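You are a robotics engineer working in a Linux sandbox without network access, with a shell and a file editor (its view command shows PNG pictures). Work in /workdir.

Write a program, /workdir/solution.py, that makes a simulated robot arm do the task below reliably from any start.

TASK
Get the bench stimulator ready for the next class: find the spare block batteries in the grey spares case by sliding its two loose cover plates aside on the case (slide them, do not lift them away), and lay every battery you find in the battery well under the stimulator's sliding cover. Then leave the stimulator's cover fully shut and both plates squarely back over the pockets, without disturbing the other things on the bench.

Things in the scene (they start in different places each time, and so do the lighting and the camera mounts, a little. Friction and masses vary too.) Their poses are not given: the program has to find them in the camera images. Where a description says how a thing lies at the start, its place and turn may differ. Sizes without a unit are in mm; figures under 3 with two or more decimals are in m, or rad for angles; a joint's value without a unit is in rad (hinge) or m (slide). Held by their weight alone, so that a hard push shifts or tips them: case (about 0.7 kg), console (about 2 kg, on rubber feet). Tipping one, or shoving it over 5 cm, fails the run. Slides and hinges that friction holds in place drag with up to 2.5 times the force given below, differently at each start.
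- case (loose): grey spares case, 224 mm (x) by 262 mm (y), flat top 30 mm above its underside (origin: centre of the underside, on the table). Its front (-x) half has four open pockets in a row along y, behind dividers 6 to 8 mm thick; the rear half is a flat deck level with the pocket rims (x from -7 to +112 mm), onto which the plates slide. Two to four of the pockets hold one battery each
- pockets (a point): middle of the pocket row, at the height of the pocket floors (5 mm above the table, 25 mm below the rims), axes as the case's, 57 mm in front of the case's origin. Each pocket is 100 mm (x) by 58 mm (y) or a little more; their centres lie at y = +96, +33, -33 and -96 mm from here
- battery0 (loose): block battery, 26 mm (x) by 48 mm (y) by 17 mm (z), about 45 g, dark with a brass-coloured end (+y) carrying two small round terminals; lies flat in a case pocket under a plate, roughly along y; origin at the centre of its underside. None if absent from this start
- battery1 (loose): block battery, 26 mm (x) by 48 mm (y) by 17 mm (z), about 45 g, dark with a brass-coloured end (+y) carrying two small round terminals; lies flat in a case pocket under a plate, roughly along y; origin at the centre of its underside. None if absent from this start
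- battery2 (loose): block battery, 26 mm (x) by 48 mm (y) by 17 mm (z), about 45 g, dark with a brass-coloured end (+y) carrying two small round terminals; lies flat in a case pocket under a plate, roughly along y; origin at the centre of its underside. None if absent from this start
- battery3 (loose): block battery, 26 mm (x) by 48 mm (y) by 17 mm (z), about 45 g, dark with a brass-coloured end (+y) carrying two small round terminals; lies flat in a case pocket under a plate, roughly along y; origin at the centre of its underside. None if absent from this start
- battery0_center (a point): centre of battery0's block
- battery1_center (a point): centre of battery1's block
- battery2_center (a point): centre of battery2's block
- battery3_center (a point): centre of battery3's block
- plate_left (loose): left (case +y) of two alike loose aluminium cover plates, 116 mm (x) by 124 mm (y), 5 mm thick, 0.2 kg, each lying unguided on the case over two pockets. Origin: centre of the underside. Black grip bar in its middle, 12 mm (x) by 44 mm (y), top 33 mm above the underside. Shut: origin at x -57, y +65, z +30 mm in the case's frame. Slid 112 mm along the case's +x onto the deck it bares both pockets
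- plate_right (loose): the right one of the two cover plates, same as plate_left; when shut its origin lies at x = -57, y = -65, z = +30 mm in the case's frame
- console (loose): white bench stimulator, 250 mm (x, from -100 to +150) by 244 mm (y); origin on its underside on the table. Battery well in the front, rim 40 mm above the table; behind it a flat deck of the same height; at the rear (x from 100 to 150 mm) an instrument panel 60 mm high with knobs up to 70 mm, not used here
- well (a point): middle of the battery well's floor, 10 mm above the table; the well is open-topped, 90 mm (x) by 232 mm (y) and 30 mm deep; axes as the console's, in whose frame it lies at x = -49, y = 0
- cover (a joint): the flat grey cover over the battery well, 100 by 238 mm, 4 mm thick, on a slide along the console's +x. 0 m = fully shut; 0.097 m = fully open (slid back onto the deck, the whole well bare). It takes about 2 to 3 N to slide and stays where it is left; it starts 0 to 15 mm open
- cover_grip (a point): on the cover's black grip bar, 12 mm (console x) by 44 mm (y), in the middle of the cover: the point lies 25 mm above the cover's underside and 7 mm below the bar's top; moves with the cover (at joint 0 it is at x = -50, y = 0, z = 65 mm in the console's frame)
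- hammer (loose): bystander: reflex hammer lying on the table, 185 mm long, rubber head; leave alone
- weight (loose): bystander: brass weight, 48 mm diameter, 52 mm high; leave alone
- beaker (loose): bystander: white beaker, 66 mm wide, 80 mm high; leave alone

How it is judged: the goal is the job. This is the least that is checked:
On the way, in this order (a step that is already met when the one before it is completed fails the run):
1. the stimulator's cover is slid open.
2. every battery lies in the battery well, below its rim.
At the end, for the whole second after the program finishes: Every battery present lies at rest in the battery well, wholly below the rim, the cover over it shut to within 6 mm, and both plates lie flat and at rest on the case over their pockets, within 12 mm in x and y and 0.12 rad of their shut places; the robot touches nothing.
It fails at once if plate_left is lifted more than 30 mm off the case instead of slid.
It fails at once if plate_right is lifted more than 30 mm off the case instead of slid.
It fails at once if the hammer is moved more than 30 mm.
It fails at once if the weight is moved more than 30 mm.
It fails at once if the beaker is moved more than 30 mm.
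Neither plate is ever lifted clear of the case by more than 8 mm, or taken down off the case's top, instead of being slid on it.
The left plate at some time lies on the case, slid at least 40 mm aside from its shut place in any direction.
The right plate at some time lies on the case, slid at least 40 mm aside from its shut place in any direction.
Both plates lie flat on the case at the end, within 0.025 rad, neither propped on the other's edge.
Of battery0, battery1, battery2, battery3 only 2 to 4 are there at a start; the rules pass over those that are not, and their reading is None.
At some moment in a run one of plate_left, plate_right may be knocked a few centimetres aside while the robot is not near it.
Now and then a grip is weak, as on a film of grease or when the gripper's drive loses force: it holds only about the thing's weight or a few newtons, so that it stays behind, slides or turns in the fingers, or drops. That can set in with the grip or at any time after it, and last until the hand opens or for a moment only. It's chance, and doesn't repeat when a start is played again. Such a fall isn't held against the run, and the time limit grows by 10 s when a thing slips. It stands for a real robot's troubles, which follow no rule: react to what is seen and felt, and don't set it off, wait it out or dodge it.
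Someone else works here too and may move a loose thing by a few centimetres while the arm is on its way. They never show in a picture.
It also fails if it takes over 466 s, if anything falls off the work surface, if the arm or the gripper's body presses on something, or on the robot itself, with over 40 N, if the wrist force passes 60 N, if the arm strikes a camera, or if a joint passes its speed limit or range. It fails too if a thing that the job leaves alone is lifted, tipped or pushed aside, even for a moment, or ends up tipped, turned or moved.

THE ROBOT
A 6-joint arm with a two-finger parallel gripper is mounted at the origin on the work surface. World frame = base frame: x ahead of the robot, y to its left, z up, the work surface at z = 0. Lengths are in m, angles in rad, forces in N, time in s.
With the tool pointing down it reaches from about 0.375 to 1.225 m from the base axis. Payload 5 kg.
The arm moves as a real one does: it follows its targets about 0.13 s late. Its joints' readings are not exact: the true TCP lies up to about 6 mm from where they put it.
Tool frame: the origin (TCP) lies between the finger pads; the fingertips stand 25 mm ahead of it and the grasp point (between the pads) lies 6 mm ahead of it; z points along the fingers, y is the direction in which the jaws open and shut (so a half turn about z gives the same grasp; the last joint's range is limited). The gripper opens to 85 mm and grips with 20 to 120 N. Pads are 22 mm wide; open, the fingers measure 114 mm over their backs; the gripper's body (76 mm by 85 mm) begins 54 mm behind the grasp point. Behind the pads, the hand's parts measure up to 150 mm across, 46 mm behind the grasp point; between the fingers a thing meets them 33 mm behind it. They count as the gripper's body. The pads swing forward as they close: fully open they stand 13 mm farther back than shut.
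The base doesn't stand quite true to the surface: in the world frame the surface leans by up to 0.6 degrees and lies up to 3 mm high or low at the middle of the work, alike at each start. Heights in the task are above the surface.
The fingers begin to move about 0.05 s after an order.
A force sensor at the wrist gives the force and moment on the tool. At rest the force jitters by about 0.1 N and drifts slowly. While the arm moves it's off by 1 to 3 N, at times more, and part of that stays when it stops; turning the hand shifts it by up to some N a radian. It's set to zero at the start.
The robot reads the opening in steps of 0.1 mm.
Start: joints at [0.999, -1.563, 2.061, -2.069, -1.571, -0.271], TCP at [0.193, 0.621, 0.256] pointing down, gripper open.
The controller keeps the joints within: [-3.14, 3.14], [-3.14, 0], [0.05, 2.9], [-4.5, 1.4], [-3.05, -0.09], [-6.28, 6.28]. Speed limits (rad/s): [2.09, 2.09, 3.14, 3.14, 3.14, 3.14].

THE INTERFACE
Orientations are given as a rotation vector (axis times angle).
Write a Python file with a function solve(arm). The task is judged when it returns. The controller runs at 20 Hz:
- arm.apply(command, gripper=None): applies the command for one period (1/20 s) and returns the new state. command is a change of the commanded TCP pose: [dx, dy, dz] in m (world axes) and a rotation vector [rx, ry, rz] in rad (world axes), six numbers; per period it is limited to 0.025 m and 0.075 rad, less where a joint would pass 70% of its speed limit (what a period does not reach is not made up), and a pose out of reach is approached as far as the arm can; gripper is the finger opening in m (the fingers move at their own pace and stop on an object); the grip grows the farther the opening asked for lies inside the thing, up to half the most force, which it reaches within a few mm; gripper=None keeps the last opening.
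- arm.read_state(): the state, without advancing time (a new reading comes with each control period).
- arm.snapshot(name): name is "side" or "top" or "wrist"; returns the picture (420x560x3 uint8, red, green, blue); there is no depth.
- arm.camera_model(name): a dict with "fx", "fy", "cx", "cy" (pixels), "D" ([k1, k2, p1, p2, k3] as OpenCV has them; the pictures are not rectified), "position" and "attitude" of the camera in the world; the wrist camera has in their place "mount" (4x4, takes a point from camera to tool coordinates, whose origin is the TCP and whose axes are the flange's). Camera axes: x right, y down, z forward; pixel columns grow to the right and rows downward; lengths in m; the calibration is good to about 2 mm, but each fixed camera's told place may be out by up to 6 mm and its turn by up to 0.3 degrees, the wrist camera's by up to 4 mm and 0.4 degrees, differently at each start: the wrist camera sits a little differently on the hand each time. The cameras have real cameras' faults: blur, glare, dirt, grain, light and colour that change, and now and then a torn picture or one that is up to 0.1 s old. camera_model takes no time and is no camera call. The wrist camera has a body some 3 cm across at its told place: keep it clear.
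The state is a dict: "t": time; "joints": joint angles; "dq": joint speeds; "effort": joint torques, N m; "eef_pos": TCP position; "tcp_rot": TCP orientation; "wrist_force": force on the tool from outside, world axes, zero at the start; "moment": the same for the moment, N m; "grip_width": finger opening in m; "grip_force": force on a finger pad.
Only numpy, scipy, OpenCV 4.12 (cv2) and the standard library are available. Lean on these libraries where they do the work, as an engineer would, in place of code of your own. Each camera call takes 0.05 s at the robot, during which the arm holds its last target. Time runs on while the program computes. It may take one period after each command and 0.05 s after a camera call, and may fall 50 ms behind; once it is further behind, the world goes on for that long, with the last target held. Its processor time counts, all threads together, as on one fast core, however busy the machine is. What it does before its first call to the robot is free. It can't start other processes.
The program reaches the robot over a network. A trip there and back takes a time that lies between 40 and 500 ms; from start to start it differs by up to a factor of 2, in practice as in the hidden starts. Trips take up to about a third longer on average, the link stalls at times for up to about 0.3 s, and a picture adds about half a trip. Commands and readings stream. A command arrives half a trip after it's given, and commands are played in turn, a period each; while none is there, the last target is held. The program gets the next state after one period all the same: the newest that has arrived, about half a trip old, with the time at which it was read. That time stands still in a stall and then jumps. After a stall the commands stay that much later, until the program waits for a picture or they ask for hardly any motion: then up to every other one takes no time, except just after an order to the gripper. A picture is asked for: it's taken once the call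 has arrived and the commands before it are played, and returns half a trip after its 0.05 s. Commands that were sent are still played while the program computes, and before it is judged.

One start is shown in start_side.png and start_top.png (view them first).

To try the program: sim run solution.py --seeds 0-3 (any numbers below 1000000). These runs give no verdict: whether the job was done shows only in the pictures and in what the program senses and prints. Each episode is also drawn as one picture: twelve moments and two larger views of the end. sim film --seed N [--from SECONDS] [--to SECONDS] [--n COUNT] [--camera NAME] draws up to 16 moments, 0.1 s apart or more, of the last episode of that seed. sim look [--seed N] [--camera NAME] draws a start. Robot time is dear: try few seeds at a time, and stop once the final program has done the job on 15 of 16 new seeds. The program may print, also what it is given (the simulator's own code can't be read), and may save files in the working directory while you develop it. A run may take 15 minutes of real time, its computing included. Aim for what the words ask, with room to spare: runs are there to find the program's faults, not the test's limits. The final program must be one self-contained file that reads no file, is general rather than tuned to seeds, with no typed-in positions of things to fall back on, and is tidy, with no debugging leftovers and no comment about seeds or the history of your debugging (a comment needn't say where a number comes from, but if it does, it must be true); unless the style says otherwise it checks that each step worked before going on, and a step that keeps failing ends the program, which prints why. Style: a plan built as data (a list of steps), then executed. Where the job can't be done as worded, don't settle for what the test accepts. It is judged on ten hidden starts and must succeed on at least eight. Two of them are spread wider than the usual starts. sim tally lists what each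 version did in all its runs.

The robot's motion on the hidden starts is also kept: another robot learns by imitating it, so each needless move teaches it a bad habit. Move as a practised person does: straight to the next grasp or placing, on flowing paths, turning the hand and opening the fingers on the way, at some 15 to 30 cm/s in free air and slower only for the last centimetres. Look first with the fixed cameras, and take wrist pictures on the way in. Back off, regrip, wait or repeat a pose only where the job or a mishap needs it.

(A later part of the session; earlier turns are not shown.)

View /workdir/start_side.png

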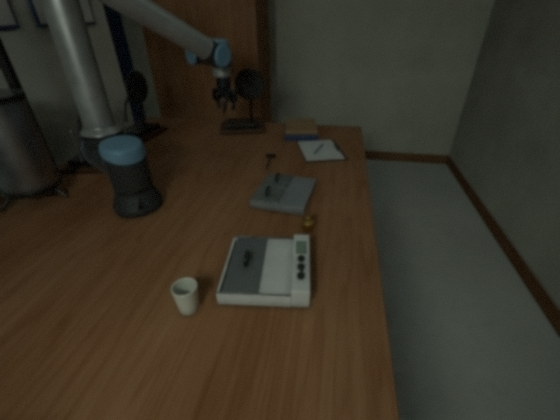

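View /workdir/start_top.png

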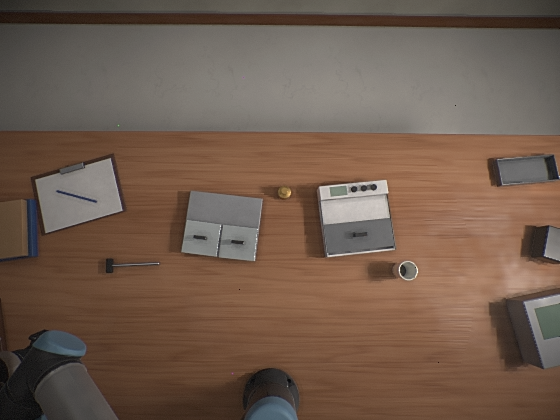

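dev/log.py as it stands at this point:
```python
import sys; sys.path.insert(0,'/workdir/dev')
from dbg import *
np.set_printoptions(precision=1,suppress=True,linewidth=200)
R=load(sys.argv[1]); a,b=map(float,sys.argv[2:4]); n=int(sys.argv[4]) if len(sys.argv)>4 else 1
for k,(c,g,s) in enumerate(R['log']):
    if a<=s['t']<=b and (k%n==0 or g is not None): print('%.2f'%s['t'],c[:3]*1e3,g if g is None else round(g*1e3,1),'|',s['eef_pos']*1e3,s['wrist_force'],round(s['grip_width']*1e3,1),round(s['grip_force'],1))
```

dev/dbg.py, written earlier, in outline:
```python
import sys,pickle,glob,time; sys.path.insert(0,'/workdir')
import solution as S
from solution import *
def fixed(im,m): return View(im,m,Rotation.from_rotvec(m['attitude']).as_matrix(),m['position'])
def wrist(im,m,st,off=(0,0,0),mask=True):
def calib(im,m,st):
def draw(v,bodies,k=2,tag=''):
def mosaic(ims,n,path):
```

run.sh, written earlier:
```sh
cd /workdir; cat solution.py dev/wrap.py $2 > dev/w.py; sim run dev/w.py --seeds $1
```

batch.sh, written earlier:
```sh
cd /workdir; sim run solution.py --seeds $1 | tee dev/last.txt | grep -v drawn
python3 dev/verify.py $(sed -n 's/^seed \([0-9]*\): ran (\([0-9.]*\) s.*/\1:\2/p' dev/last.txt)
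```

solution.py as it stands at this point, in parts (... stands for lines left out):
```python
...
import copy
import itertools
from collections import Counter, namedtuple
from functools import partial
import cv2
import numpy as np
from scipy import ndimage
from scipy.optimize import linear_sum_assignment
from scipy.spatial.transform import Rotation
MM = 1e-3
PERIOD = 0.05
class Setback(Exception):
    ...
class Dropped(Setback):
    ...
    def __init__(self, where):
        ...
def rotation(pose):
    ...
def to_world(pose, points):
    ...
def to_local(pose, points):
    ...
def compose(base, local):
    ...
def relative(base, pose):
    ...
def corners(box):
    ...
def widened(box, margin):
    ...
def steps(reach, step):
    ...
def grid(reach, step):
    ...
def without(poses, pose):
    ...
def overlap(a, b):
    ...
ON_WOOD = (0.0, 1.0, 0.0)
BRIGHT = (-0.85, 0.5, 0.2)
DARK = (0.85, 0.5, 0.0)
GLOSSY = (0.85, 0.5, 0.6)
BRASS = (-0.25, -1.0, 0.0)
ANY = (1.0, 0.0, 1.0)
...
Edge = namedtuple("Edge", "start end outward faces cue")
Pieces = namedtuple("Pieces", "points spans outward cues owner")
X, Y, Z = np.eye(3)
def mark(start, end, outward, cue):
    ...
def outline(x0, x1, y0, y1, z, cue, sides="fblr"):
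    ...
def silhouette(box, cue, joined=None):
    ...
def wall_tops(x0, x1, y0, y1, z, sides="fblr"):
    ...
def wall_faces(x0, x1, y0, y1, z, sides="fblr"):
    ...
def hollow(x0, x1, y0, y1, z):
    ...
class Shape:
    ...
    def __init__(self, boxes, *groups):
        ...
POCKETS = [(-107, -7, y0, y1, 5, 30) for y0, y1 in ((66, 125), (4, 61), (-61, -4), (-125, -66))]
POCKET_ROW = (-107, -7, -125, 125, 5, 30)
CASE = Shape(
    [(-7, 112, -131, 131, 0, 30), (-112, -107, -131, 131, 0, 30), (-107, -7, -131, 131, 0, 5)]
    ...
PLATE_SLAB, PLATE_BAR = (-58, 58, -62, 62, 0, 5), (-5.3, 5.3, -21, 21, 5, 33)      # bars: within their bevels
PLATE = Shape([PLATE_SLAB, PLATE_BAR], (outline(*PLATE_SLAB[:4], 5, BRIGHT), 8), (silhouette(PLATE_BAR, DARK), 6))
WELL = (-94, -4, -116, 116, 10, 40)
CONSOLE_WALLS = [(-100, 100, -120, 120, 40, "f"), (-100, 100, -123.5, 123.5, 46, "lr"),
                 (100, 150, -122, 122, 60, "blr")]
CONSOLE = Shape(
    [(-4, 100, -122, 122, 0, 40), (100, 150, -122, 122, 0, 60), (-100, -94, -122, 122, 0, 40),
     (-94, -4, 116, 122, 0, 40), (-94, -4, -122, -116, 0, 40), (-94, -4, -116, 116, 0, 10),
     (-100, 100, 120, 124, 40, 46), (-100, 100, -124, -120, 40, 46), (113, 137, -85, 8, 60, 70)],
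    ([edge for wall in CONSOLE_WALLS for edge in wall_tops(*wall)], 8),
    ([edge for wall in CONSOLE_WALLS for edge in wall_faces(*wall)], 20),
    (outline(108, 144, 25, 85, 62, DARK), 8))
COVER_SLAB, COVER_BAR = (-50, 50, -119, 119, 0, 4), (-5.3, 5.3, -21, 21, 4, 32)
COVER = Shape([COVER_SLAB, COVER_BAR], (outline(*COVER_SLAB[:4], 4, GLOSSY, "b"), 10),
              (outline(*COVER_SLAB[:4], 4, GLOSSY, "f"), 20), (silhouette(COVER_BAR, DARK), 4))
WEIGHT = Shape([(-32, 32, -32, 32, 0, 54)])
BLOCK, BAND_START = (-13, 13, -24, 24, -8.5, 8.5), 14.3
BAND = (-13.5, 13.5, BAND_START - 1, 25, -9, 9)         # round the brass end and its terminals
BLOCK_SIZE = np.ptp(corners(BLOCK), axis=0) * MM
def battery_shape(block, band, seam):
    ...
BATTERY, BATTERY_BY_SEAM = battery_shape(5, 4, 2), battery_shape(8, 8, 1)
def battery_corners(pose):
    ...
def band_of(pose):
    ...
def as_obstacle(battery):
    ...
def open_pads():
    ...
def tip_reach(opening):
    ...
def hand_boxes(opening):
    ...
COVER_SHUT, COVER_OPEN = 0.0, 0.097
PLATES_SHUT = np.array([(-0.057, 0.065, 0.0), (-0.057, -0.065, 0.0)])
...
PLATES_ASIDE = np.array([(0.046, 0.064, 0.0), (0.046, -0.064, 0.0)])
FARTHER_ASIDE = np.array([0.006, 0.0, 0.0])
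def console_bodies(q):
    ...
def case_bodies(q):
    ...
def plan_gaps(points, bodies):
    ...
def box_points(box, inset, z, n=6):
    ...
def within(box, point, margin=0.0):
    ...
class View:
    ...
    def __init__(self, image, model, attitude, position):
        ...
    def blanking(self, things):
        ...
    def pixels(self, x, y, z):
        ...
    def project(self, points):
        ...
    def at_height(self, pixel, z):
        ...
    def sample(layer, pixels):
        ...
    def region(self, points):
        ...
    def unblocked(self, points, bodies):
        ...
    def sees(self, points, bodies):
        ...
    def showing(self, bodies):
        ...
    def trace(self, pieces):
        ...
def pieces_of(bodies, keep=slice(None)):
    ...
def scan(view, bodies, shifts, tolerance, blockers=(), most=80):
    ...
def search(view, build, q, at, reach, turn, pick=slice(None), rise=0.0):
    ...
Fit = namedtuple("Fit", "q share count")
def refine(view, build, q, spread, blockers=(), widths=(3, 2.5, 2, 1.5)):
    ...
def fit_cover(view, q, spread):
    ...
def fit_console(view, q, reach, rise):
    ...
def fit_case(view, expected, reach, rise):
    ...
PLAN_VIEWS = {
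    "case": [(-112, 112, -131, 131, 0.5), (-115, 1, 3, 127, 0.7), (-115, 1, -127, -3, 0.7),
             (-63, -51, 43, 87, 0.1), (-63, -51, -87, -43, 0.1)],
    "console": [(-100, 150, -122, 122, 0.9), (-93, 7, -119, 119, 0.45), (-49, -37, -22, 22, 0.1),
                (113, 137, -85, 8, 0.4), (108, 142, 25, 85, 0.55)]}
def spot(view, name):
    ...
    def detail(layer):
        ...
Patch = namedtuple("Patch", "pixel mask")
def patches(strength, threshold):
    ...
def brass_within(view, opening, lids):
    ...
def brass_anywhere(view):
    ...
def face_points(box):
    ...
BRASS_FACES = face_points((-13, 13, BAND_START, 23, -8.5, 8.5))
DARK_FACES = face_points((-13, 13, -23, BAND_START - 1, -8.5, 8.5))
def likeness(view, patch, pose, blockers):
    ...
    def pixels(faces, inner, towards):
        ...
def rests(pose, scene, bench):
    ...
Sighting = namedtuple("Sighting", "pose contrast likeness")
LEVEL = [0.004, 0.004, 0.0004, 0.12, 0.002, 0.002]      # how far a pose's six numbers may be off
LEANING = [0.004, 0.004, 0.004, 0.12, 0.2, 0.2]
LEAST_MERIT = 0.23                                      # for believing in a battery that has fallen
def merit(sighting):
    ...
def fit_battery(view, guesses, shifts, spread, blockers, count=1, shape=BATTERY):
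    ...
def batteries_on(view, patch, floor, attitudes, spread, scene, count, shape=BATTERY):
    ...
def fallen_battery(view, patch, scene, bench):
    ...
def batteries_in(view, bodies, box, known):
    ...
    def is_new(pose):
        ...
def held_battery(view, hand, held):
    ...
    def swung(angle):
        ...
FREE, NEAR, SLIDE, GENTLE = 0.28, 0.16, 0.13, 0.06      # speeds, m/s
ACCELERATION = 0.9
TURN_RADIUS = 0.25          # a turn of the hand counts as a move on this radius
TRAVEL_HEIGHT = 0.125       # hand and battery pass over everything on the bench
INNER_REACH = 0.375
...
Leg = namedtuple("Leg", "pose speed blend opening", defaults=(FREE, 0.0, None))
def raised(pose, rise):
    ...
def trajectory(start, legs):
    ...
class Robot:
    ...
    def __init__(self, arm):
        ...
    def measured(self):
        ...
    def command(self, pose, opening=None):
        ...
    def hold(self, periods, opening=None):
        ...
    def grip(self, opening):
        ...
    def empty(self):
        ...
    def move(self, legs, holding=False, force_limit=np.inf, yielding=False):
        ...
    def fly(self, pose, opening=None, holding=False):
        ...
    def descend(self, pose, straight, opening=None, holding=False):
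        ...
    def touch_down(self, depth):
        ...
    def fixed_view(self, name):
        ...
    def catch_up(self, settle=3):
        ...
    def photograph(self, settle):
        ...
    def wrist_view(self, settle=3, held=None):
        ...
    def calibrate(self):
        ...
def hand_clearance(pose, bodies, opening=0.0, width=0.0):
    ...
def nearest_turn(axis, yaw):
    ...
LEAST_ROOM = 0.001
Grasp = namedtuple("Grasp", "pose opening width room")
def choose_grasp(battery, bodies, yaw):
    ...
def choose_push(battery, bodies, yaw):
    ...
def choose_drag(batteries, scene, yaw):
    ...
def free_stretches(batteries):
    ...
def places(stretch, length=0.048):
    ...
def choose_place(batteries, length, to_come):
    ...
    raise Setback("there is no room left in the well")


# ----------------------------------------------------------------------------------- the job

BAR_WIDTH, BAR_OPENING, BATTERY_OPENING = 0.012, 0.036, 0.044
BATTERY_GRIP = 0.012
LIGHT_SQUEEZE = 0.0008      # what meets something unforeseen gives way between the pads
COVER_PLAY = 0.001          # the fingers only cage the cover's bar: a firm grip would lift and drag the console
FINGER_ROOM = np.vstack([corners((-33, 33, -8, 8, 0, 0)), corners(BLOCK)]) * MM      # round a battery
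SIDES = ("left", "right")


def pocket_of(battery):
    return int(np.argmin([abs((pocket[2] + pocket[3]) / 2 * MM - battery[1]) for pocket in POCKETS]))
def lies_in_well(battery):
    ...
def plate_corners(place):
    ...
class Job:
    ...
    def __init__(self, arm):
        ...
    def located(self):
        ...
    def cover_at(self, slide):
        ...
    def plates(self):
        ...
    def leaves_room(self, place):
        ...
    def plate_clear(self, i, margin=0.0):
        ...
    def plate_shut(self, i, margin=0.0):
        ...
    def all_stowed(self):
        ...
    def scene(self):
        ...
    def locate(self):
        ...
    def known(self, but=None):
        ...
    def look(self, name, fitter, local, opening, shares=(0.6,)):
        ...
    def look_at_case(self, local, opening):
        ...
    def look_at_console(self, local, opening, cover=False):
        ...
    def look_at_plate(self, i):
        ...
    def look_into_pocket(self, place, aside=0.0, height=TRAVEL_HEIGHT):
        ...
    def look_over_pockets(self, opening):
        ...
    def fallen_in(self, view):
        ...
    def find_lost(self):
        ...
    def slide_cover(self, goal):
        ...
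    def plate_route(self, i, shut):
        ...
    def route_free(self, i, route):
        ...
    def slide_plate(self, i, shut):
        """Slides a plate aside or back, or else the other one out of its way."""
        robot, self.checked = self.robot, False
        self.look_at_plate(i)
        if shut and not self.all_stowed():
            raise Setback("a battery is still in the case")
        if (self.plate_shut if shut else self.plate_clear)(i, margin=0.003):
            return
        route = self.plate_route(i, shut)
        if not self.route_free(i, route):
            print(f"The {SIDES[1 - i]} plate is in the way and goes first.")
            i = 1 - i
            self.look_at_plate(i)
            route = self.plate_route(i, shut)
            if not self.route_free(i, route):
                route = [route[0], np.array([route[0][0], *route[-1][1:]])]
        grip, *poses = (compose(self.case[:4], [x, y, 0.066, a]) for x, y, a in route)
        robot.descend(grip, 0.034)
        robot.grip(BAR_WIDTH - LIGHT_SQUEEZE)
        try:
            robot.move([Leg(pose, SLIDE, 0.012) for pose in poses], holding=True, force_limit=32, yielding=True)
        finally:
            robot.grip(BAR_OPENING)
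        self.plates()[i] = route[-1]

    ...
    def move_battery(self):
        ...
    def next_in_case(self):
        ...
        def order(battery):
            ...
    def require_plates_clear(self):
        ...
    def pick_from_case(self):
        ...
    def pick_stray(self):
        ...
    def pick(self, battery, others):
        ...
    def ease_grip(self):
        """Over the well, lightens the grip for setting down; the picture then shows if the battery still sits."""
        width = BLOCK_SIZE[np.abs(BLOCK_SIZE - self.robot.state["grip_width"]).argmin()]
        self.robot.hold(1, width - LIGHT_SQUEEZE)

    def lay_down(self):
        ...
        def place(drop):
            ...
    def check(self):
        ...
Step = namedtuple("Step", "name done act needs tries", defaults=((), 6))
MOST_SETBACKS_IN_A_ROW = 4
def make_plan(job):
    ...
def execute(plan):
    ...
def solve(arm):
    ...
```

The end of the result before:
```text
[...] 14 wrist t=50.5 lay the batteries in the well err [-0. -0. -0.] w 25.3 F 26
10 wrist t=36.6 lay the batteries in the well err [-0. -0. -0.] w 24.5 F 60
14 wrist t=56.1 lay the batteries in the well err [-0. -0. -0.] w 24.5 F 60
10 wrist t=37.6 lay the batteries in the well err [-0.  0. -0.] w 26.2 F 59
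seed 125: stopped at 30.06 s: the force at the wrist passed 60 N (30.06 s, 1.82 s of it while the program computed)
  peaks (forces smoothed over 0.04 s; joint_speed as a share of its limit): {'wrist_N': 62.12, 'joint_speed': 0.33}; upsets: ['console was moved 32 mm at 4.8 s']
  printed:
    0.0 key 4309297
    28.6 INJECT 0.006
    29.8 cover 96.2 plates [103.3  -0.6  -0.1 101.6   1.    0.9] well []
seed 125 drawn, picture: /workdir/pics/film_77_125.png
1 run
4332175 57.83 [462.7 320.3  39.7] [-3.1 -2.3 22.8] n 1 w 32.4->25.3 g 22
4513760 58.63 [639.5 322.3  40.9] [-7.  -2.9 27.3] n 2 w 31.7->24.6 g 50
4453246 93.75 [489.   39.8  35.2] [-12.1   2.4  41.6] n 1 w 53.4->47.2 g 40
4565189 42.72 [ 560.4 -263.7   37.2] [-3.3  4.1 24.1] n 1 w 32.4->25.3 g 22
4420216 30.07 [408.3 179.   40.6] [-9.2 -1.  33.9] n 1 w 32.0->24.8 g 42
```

```bash
cd /workdir && python3 dev/log.py 4309297 28.9 31; python3 - <<'E'
import sys,os; sys.path.insert(0,'/workdir/dev')
from dbg import *
for f in sorted(glob.glob('/workdir/data/r_*.pkl'),key=os.path.getmtime):
    R=load(f); L=R['log']; out=[]
    for k,(c,g,s) in enumerate(L):
        if g is not None and 0.010<g<0.05 and k+14<len(L) and s['grip_force']>40:
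            e=L[k+14][2]; out.append('%.1f->%.1f/%.0f'%(g*1e3,e['grip_width']*1e3,e['grip_force']))
    print(f[-11:-4],*out)
E
```

```text
28.91 [-0.2  1.6 -5.3] None | [ 599.6 -236.5  127.2] [-0.2  0.3 -0.4] 25.3 25.8
28.94 [-0.3  2.1 -6.8] None | [ 599.6 -236.6  127.2] [-0.3  0.3 -0.4] 25.3 25.8
28.99 [-0.3  2.3 -7.5] None | [ 599.6 -236.6  127.2] [-0.2  0.3 -0.6] 25.3 25.8
29.07 [-0.3  2.  -7.8] None | [ 599.6 -236.5  127.2] [-0.1  0.3 -0.4] 25.3 25.8
29.12 [-0.2  1.5 -7.9] None | [ 599.6 -236.5  127. ] [-0.2  0.  -0. ] 25.3 25.8
29.17 [-0.1  1.  -7.9] None | [ 599.6 -236.3  126.5] [-0.1  0.3 -0.4] 25.3 25.8
29.21 [-0.1  0.4 -8. ] None | [ 599.5 -236.1  125.9] [-0.3  0.3  0.1] 25.3 25.8
29.26 [-0.   0.  -7.6] None | [ 599.6 -235.8  124.5] [-0.5  0.2 -0.2] 25.3 25.8
29.29 [ 0.   0.  -6.5] None | [ 599.6 -235.2  122.8] [ 0.  -0.1  0.4] 25.3 25.8
29.31 [ 0.   0.  -4.9] None | [ 599.6 -234.9  121.6] [0.1 0.2 0.5] 25.3 25.8
29.36 [ 0.   0.  -3.6] None | [ 599.4 -233.5  116.9] [-0.9  1.3  0.4] 25.3 25.8
29.41 [ 0.  0. -3.] None | [ 599.1 -231.6  110.7] [ 0.4  0.6 -0.3] 25.3 25.8
29.51 [ 0.  0. -3.] None | [ 598.4 -227.9   97.5] [-0.2 -0.3 -0.8] 25.3 25.8
29.54 [ 0.   0.  -2.5] None | [ 598.3 -227.    93. ] [-0.6 -0.2 -0.5] 25.3 25.8
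29.57 [ 0.   0.  -1.7] None | [ 598.2 -226.2   88.2] [-0.2  1.  -0.8] 25.3 25.8
29.62 [ 0.   0.  -0.7] None | [ 598.1 -225.2   80.7] [-1.2  0.8 -0.4] 25.3 25.8
29.72 [ 0.   0.  -0.1] None | [ 598.  -224.4   66.9] [-0.8  1.1 -1.1] 25.3 25.8
29.77 [0. 0. 0.] None | [ 597.8 -224.2   60.3] [-1.3  1.  -0.3] 25.3 25.8
29.79 [0. 0. 0.] None | [ 597.7 -224.1   57.4] [-1.   0.7 -0.9] 25.3 25.8
29.84 [0. 0. 0.] 36.3 | [ 597.7 -224.1   52.6] [ 0.   0.4 -0.6] 25.3 25.8
4564713 28.5->24.9/0 12.0->12.0/0 25.2->26.2/59 36.0->36.0/0 28.5->12.0/0 12.0->30.2/0
4392581 28.3->24.3/60 12.0->12.0/0 47.2->47.4/29
4539531 28.5->21.3/0 12.0->12.0/0 25.2->25.3/26
4508236 28.5->28.5/0 12.0->12.0/0 25.2->25.3/27 25.2->25.3/26
4270849
4305771
4403216
4520399
4532411
4576833
4241777
4424102
4515110
4416858 25.2->25.3/27 25.2->25.3/27
4306010 25.2->25.3/43 36.3->36.3/0 25.2->25.3/25 25.2->25.3/25
4272203 25.2->25.3/26 25.2->25.3/26 25.2->25.3/26 25.2->25.3/26
4561944 25.2->25.3/25 25.2->25.3/25 25.2->25.3/25 25.2->25.3/25
4556312 28.3->25.2/0 12.0->33.6/0 25.2->37.3/0 25.2->25.3/25 12.0->17.0/0 25.2->25.3/26
4332175 28.5->13.1/0 12.0->12.0/0 25.2->25.3/26 28.5->28.5/0 12.0->25.2/0 47.2->47.2/27 28.5->12.4/0 12.0->12.0/0 25.2->25.3/26
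4513760 25.2->25.3/26 25.2->25.3/26
4453246 28.3->28.2/0 12.0->18.7/0 25.2->25.3/26 28.3->28.4/0 12.0->25.2/0 47.2->47.4/35
4314111 28.3->28.4/0 12.0->12.1/0 25.2->25.3/28 28.3->28.4/0 12.0->12.0/0 25.2->25.3/27 19.6->19.6/0 12.0->12.0/0 25.2->25.3/25
4211540 25.2->25.3/25 25.2->25.3/22 25.2->25.3/25
4565189 25.2->25.3/25 25.2->25.3/26
4420216 25.2->25.3/25 47.2->47.4/29 25.2->25.3/25 25.2->25.3/24
4364608 25.2->25.3/25 25.2->25.3/24 25.2->25.3/25 25.2->25.3/26
4309297 25.2->25.3/26
```

```bash
cd /workdir && cat > dev/press.py <<'E'
_N=[0]; _T=[(0.0004,0.005),(0.0005,0.010),(0.0006,0.007),(0.0008,0.006)]
def _ease(self):
    width = BLOCK_SIZE[np.abs(BLOCK_SIZE - self.robot.state["grip_width"]).argmin()]
    self.robot.hold(1, width - _T[_N[0]][0])
Job.ease_grip=_ease
_hb=held_battery
def held_battery(view,hand,held):
    r=_hb(view,hand,held); print('INJECT',_T[_N[0]],'seen',r[0]*1e3,r[1]); _N[0]+=1
    return held,False
def _pick(self,battery,others):
    robot=self.robot; grasp=choose_grasp(battery,self.scene()+[as_obstacle(b) for b in others],robot.pose[3])
    robot.descend(raised(grasp.pose,_T[_N[0]][1]),0.04,grasp.opening); robot.hold(2); robot.grip(BATTERY_GRIP)
    self.held=relative(grasp.pose,battery)*[0,1,1,1,1,1]
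Job.pick=_pick
_de=Robot.descend
def _descend(self,pose,straight,opening=None,holding=False):
    if not holding: return _de(self,pose,straight,opening)
    self.move([Leg(raised(pose, straight), NEAR, 0.4 * straight, opening),Leg(raised(pose, 0.014), NEAR), Leg(pose, GENTLE)], holding)
    self.hold(12)
    if _N[0]==4: self.hold(8); raise SystemExit
Robot.descend=_descend
E
bash dev/run.sh 125 dev/press.py; python3 - <<'E'
import sys; sys.path.insert(0,'/workdir/dev')
from dbg import *
for c,g,s in load(4309297)['log']:
    if s['t']>25 and np.linalg.norm(s['wrist_force'])>9: print('%.2f'%s['t'],s['eef_pos']*1e3,s['wrist_force'],round(s['grip_width']*1e3,1),round(s['grip_force'],1))
E
python3 dev/t33.py | grep 4309297
```

```text
seed 125: stopped at 59.86 s: the program stopped with an error, or used up its computing time (59.86 s, 2.87 s of it while the program computed)
  peaks (forces smoothed over 0.04 s; joint_speed as a share of its limit): {'wrist_N': 58.02, 'joint_speed': 0.33}; upsets: ['console was moved 32 mm at 4.9 s']
  printed:
    0.0 key 4309297
    28.5 INJECT (0.0004, 0.005) seen [  0.2  -1.4 -27.5  -9.8 -19.5   0.9] True
    37.0 INJECT (0.0005, 0.01) seen [   0.3    0.7  -16.9   -0.2 -523.1    0.2] True
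    46.9 INJECT (0.0006, 0.007) seen [   0.7   -0.6  -18.4   -4.4 -353.2   -1.2] True
    57.6 INJECT (0.0008, 0.006) seen [ -0.   -1.8 -28.7  12.9 -36.8   1.9] True
    59.7 cover 96.0 plates [103.9  -0.6   3.4 101.6   0.7  -0.2] well [[-48, 82, 18, -4], [-48, 26, 18, -5], [-48, -32, 18, -19]]
seed 125 drawn, picture: /workdir/pics/film_78_125.png
1 run
25.98 [576.3  67.4  44.1] [-8.3  1.1 27.8] 24.6 42.2
29.82 [ 597.9 -224.3   47.1] [-6.4  4.3 30.9] 25.6 13.8
29.88 [ 598.6 -224.8   46.2] [-6.2  3.8 32.2] 25.6 14.4
29.92 [ 598.8 -225.    45.6] [-6.9  3.3 33. ] 25.6 14.8
29.97 [ 598.9 -225.1   45.2] [-6.9  3.1 34.1] 25.6 15.1
30.02 [ 599.  -225.1   45.1] [-8.   3.9 35.7] 25.6 15.3
30.04 [ 599.  -225.1   45.1] [-7.4  3.6 35.2] 25.6 15.3
30.09 [ 599.  -225.2   45. ] [-8.1  4.  35.7] 25.6 15.3
30.14 [ 599.  -225.2   45. ] [-8.3  4.1 35.9] 25.6 15.4
30.23 [ 599.  -225.2   45. ] [-8.4  4.1 35.9] 25.6 15.3
30.27 [ 599.  -225.2   45. ] [-8.3  4.1 36. ] 25.6 15.3
30.32 [ 599.  -225.2   45. ] [-8.3  4.1 35.9] 25.6 15.3
30.38 [ 599.  -225.2   45. ] [-8.3  4.  35.8] 25.6 15.3
30.42 [ 599.  -225.2   45. ] [-8.3  4.1 35.8] 25.6 15.3
30.44 [ 599.  -225.2   45. ] [-8.4  4.2 35.9] 25.6 15.3
30.49 [ 599.  -225.2   45. ] [-8.3  4.1 35.8] 25.6 15.3
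38.34 [ 604.  -280.7   51.5] [-5.7  2.6 25. ] 25.5 11.8
38.39 [ 604.6 -281.2   49.4] [-7.3  2.7 31.2] 25.6 14.5
38.45 [ 604.9 -281.6   47.3] [-8.1  2.5 35.1] 25.6 16.6
38.50 [ 605.  -281.7   46.1] [-8.3  2.6 37.9] 25.6 17.6
38.55 [ 605.1 -281.8   45.5] [-8.8  2.8 38.8] 25.6 18.1
38.60 [ 605.2 -281.9   45.3] [-8.8  2.9 39.2] 25.6 18.3
38.65 [ 605.3 -281.9   45.2] [-9.2  3.4 40.7] 25.6 18.5
38.67 [ 605.3 -281.9   45.2] [-9.   3.5 40.8] 25.6 18.5
38.72 [ 605.3 -281.9   45.2] [-8.8  3.5 40.6] 25.6 18.5
38.77 [ 605.3 -281.9   45.2] [-9.1  3.6 40.9] 25.6 18.5
38.80 [ 605.3 -281.9   45.2] [-9.2  3.7 40.8] 25.6 18.5
38.85 [ 605.3 -281.9   45.2] [-9.2  3.6 40.8] 25.6 18.5
38.90 [ 605.3 -281.9   45.2] [-9.2  3.6 40.7] 25.6 18.5
38.97 [ 605.3 -281.9   45.2] [-9.2  3.6 40.8] 25.6 18.5
39.02 [ 605.3 -281.9   45.2] [-9.3  3.6 40.7] 25.6 18.5
39.11 [ 605.3 -281.9   45.2] [-9.1  3.5 40.7] 25.6 18.5
39.16 [ 605.3 -281.9   45.2] [-9.2  3.6 40.7] 25.6 18.5
48.38 [ 610.2 -336.5   48.3] [-6.3  5.7 38. ] 25.5 18.4
48.42 [ 610.8 -337.1   47.2] [-7.6  5.9 42.4] 25.5 19.8
48.48 [ 611.1 -337.4   46.2] [-9.1  5.8 45.6] 25.5 20.9
48.53 [ 611.2 -337.5   45.9] [-8.7  6.  48.2] 25.5 21.5
48.57 [ 611.3 -337.6   45.8] [-11.    7.7  50.4] 25.5 21.6
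48.62 [ 611.4 -337.6   45.8] [-9.1  6.8 48.6] 25.5 21.4
48.67 [ 611.4 -337.7   45.8] [-9.2  6.8 48.7] 25.5 21.4
48.70 [ 611.4 -337.7   45.8] [-9.4  7.1 49. ] 25.5 21.5
48.75 [ 611.4 -337.7   45.8] [-9.4  6.9 48.9] 25.5 21.5
48.80 [ 611.4 -337.7   45.8] [-9.6  7.  48.9] 25.5 21.5
48.88 [ 611.4 -337.7   45.8] [-9.4  7.  48.9] 25.5 21.5
48.93 [ 611.4 -337.7   45.8] [-9.5  6.9 48.9] 25.5 21.5
48.94 [ 611.4 -337.7   45.8] [-9.4  7.  48.8] 25.5 21.5
48.99 [ 611.4 -337.7   45.8] [-9.4  7.1 49. ] 25.5 21.5
49.04 [ 611.4 -337.7   45.8] [-9.4  7.  48.8] 25.5 21.5
54.16 [588.3 197.3  46.3] [-1.2 -0.3 12.5] 23.9 60.1
59.05 [ 616.3 -392.4   47.5] [-5.8  6.2 40.9] 25.3 25.0
59.09 [ 616.9 -393.    46.9] [-7.   5.7 42.9] 25.3 25.1
59.14 [ 617.2 -393.4   46.4] [-9.   7.  49.3] 25.3 26.2
59.19 [ 617.5 -393.6   46.3] [-9.   9.5 55.4] 25.3 26.8
59.25 [ 617.6 -393.7   46.3] [-9.3  9.6 55.9] 25.3 26.9
59.30 [ 617.7 -393.8   46.3] [-9.3  9.6 55.9] 25.3 26.9
59.36 [ 617.7 -393.8   46.3] [-9.7  9.9 56.5] 25.3 26.9
59.41 [ 617.7 -393.8   46.3] [-9.8  9.8 56.4] 25.3 26.9
59.46 [ 617.7 -393.8   46.3] [-9.8  9.9 56.4] 25.3 26.9
59.50 [ 617.7 -393.8   46.3] [-9.7  9.9 56.4] 25.3 26.9
59.55 [ 617.7 -393.8   46.3] [-9.6  9.8 56.2] 25.3 26.9
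59.61 [ 617.7 -393.8   46.3] [-9.7  9.8 56.3] 25.3 26.9
59.66 [ 617.7 -393.8   46.3] [-9.8  9.9 56.3] 25.3 26.9
59.71 [ 617.7 -393.8   46.3] [-9.6  9.7 56.4] 25.3 26.9
_4309297 8 grasped 0.43 slipped 0.51 SLIP bleached 0.00 median 138.0 [  0.2  -1.4 -27.5  -9.8 -19.9   0.9]
_4309297 10 grasped 0.22 slipped 0.49 SLIP bleached 0.17 median 140.5 [   0.3    0.7  -16.9   -0.2 -522.6    0.2]
_4309297 12 grasped 0.21 slipped 0.45 SLIP bleached 0.00 median 139.5 [   0.7   -0.6  -18.4   -4.5 -353.4   -1.2]
_4309297 14 grasped 0.43 slipped 0.55 SLIP bleached 0.00 median 147.0 [ -0.   -1.8 -28.7  12.9 -36.9   1.9]
```

```bash
cd /workdir && python3 - <<'E'
s=open('solution.py').read()
def rep(a,b):
    global s
    assert s.count(a)==1,a
    s=s.replace(a,b)
rep('''LIGHT_SQUEEZE = 0.0008      # what meets something unforeseen gives way between the pads
''','''PLATE_SQUEEZE = 0.0008      # a plate that meets something unforeseen gives way between the pads
LAYING_SQUEEZE = 0.0004     # a battery that meets the floor early slides up between them
''')
rep('BAR_WIDTH - LIGHT_SQUEEZE','BAR_WIDTH - PLATE_SQUEEZE')
rep('width - LIGHT_SQUEEZE','width - LAYING_SQUEEZE')
open('solution.py','w').write(s)
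E
grep -c LIGHT_SQ solution.py; md5sum solution.py; bash dev/batch.sh 127-130
```

View /workdir/pics/a.png

```text
0
e88456e2bdf9b370b990bb7051013c7a  solution.py
seed 127: ran (69.26 s, 3.15 s of it while the program computed)
  peaks (forces smoothed over 0.04 s; joint_speed as a share of its limit): {'wrist_N': 10.83, 'joint_speed': 0.37}; upsets: ['plate_right knocked at 28.7 s']
  printed:
    The right plate is in the way and goes first.
    Done: 3 batteries in the well, the cover and both plates shut.
seed 128: ran (81.36 s, 3.63 s of it while the program computed)
  peaks (forces smoothed over 0.04 s; joint_speed as a share of its limit): {'wrist_N': 11.26, 'joint_speed': 0.26}
  printed:
    Done: 4 batteries in the well, the cover and both plates shut.
seed 129: ran (78.44 s, 3.57 s of it while the program computed)
  peaks (forces smoothed over 0.04 s; joint_speed as a share of its limit): {'wrist_N': 9.38, 'joint_speed': 0.26}; upsets: ['plate_right knocked at 57.1 s']
  printed:
    Setback in 'lay the batteries in the well': the fingers lost their hold.
    Done: 3 batteries in the well, the cover and both plates shut.
seed 130: ran (58.23 s, 2.41 s of it while the program computed)
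  peaks (forces smoothed over 0.04 s; joint_speed as a share of its limit): {'wrist_N': 9.24, 'joint_speed': 0.3}; upsets: ['console was moved 34 mm at 2.8 s', 'plate_left knocked at 39.8 s']
  printed:
    Done: 2 batteries in the well, the cover and both plates shut.
4 run
```

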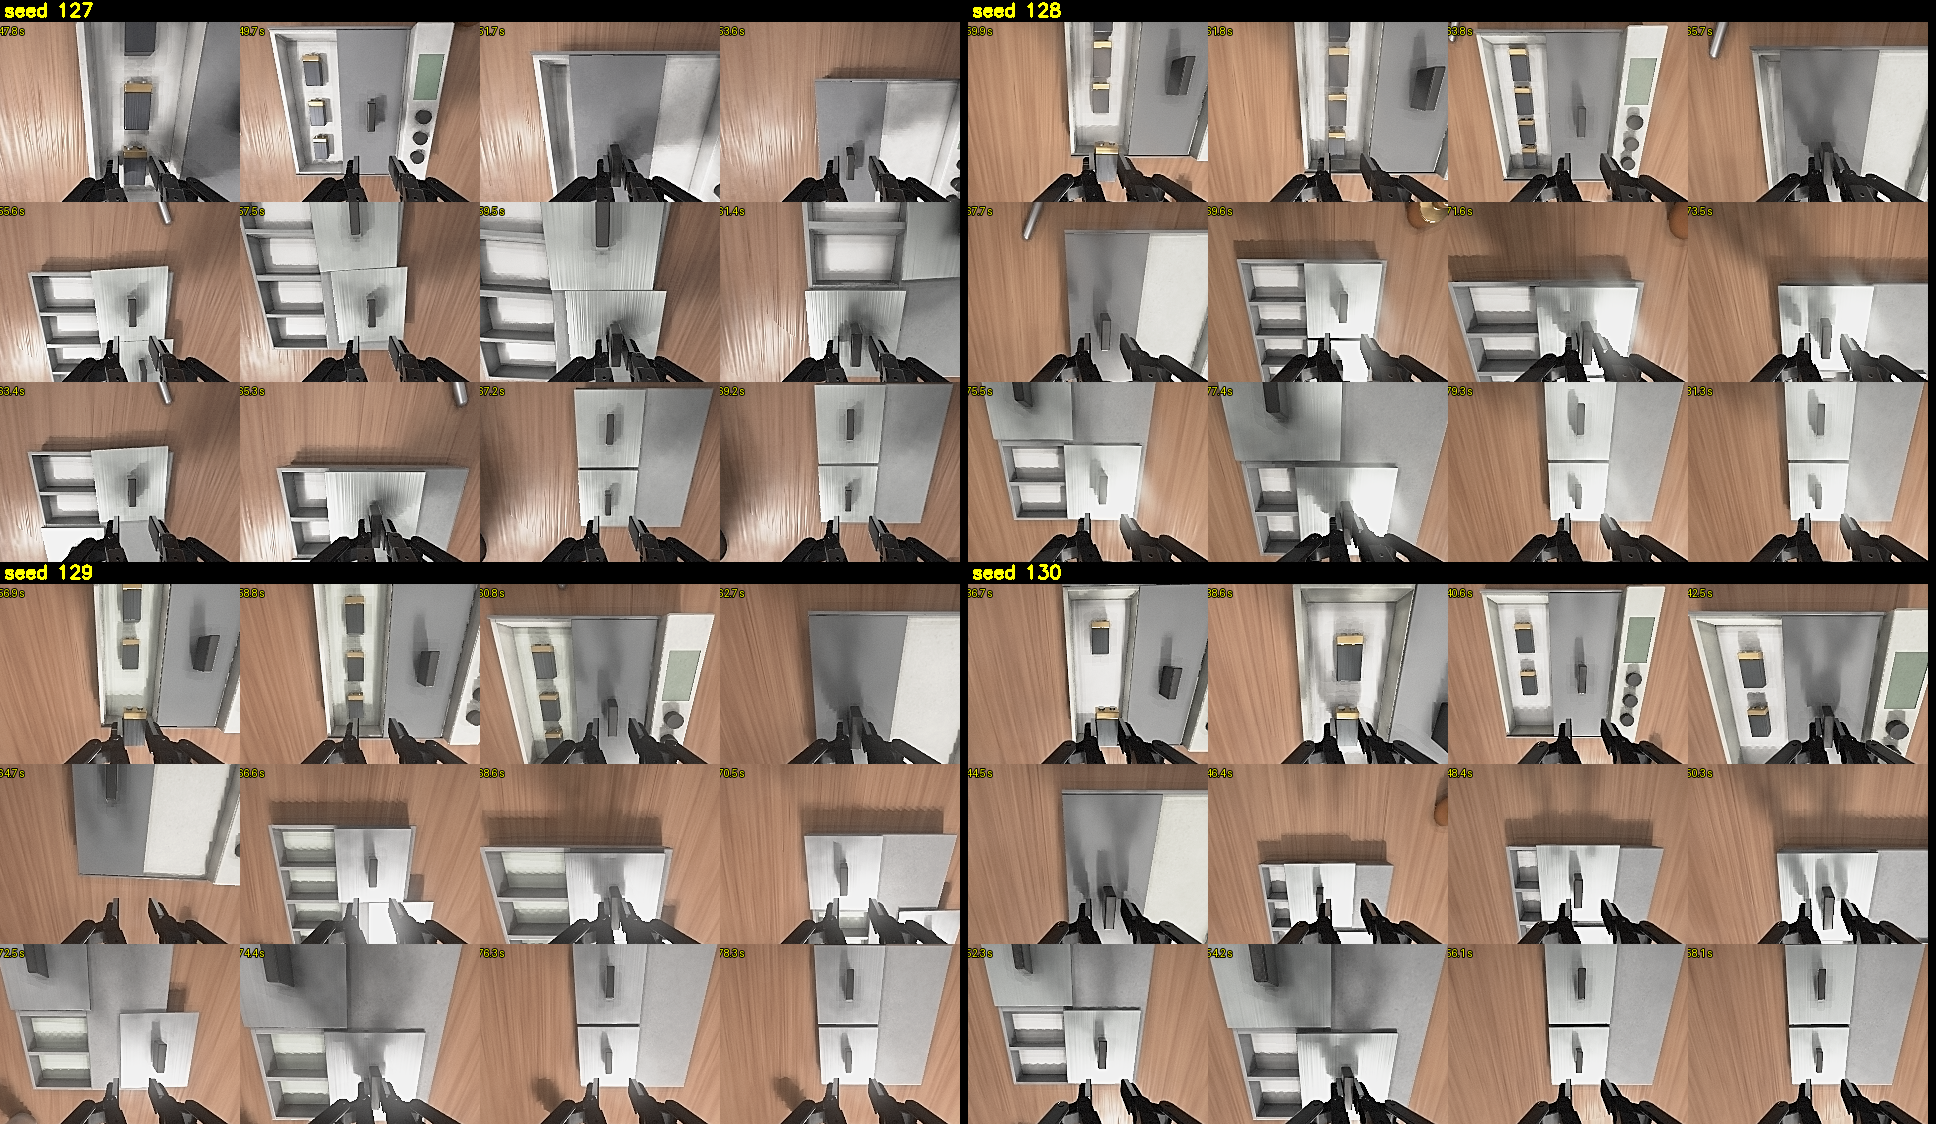

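```bash
cd /workdir && bash dev/batch.sh 131-134
```

View /workdir/pics/a.png

```text
seed 131: ran (61.48 s, 2.49 s of it while the program computed)
  peaks (forces smoothed over 0.04 s; joint_speed as a share of its limit): {'wrist_N': 10.81, 'joint_speed': 0.38}
  printed:
    Done: 2 batteries in the well, the cover and both plates shut.
seed 132: ran (67.68 s, 2.82 s of it while the program computed)
  peaks (forces smoothed over 0.04 s; joint_speed as a share of its limit): {'wrist_N': 9.84, 'joint_speed': 0.31}
  printed:
    Done: 3 batteries in the well, the cover and both plates shut.
seed 133: ran (79.83 s, 3.52 s of it while the program computed)
  peaks (forces smoothed over 0.04 s; joint_speed as a share of its limit): {'wrist_N': 11.19, 'joint_speed': 0.3}; upsets: ['console was moved 21 mm at 4.7 s']
  printed:
    Done: 4 batteries in the well, the cover and both plates shut.
seed 134: ran (60.98 s, 3.35 s of it while the program computed)
  peaks (forces smoothed over 0.04 s; joint_speed as a share of its limit): {'wrist_N': 8.74, 'joint_speed': 0.27}; upsets: ['console was moved 31 mm at 3.9 s', 'plate_left knocked at 9.1 s']
  printed:
    Done: 2 batteries in the well, the cover and both plates shut.
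4 run
```

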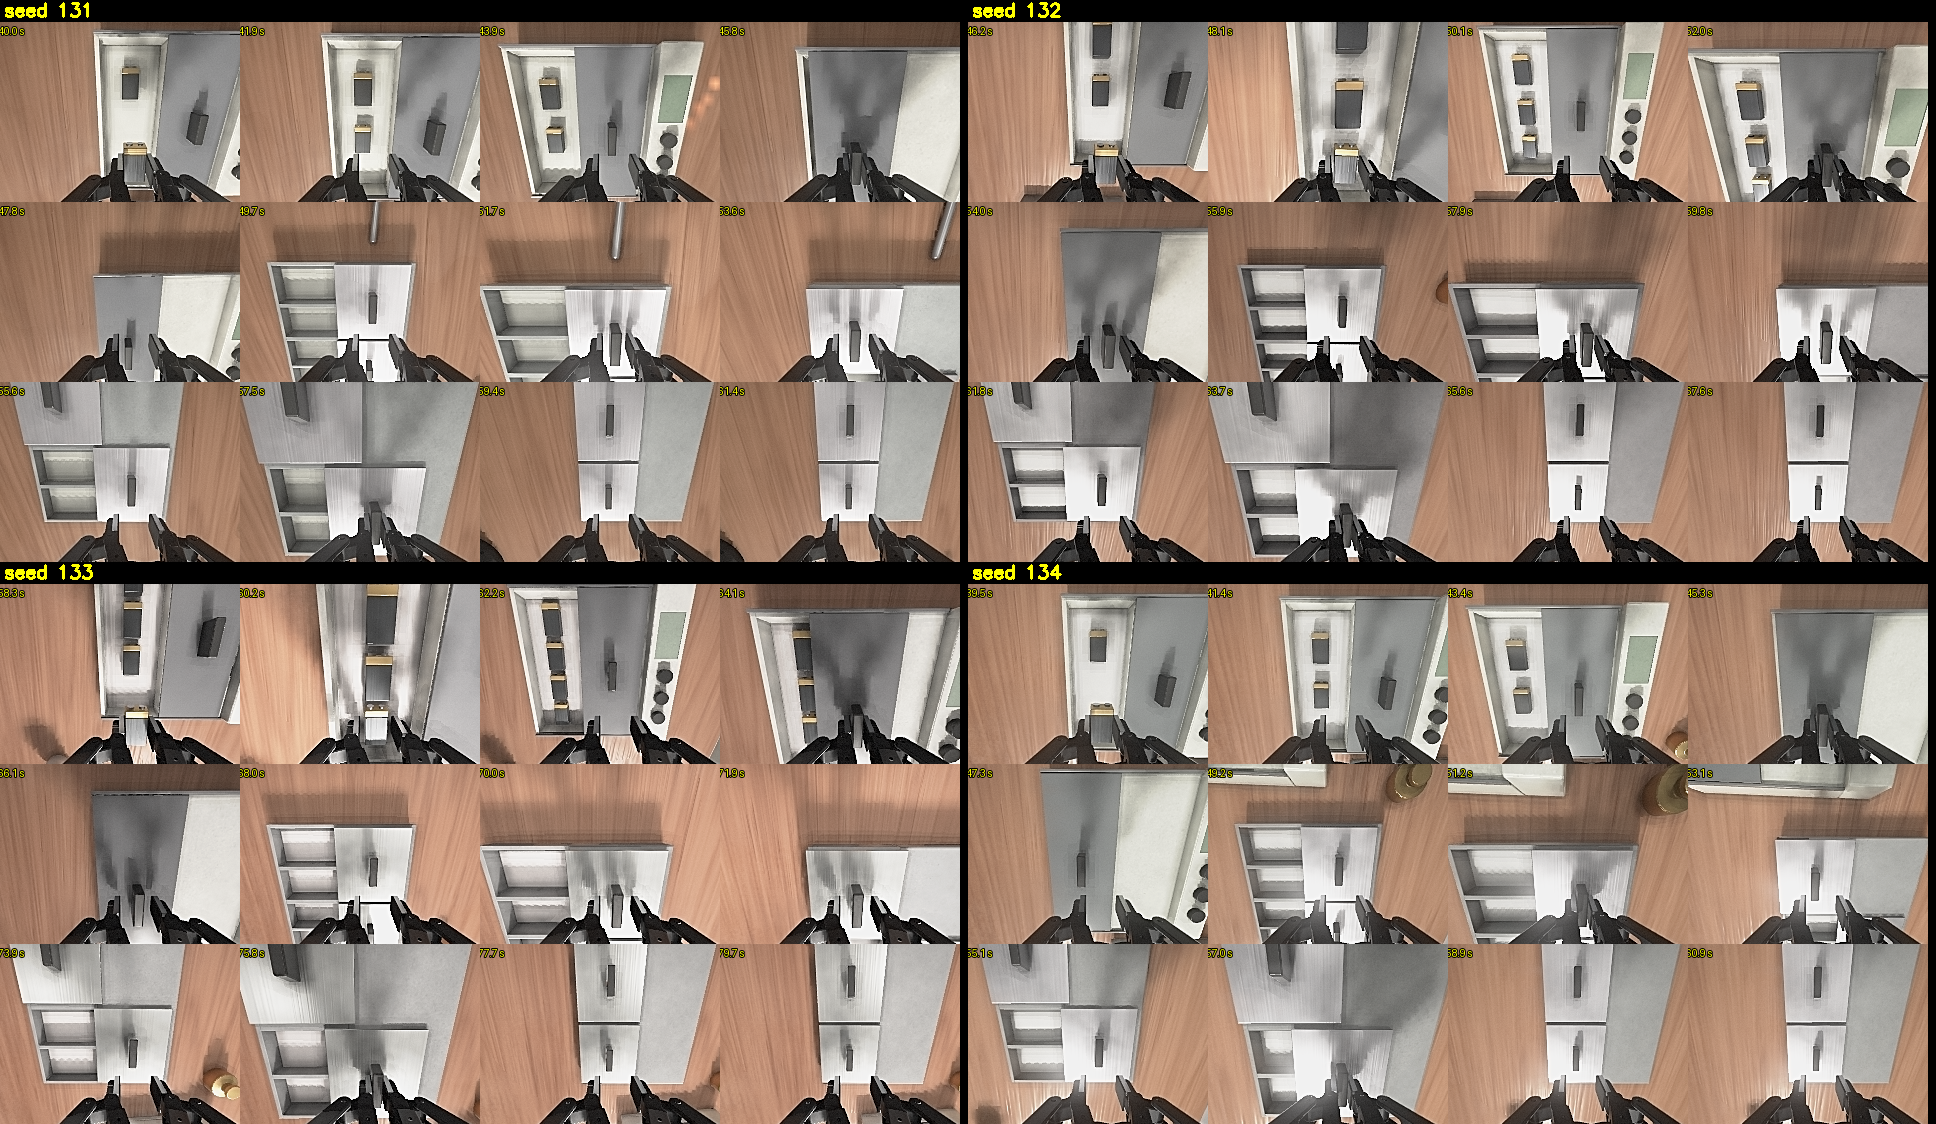

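```bash
cd /workdir && bash dev/batch.sh 135-138
```

View /workdir/pics/a.png

```text
seed 135: ran (56.32 s, 3.09 s of it while the program computed)
  peaks (forces smoothed over 0.04 s; joint_speed as a share of its limit): {'wrist_N': 10.29, 'joint_speed': 0.32}; upsets: ['plate_left knocked at 40.6 s']
  printed:
    Setback in 'shut the cover': the cover does not show clearly.
    Setback in 'shut the cover': the wrist camera does not show the console clearly.
    Setback in 'shut the cover': the wrist camera does not show the console clearly.
    Setback in 'shut the cover': the wrist camera does not show the console clearly.
    Stopped: could not shut the cover: the wrist camera does not show the console clearly.
seed 136: ran (74.99 s, 2.97 s of it while the program computed)
  peaks (forces smoothed over 0.04 s; joint_speed as a share of its limit): {'wrist_N': 10.16, 'joint_speed': 0.33}; upsets: ['console was moved 29 mm at 4.8 s', 'plate_right knocked at 50.3 s']
  printed:
    Done: 3 batteries in the well, the cover and both plates shut.
seed 137: ran (59.43 s, 2.77 s of it while the program computed)
  peaks (forces smoothed over 0.04 s; joint_speed as a share of its limit): {'wrist_N': 10.93, 'joint_speed': 0.34}; upsets: ['console was moved 26 mm at 4.3 s', 'plate_left knocked at 46.9 s']
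  printed:
    Setback in 'open the cover': the cover does not show clearly.
    Done: 2 batteries in the well, the cover and both plates shut.
seed 138: ran (79.53 s, 3.94 s of it while the program computed)
  peaks (forces smoothed over 0.04 s; joint_speed as a share of its limit): {'wrist_N': 14.6, 'joint_speed': 0.33}; upsets: ['plate_right knocked at 46.7 s']
  printed:
    Done: 4 batteries in the well, the cover and both plates shut.
4 run
```

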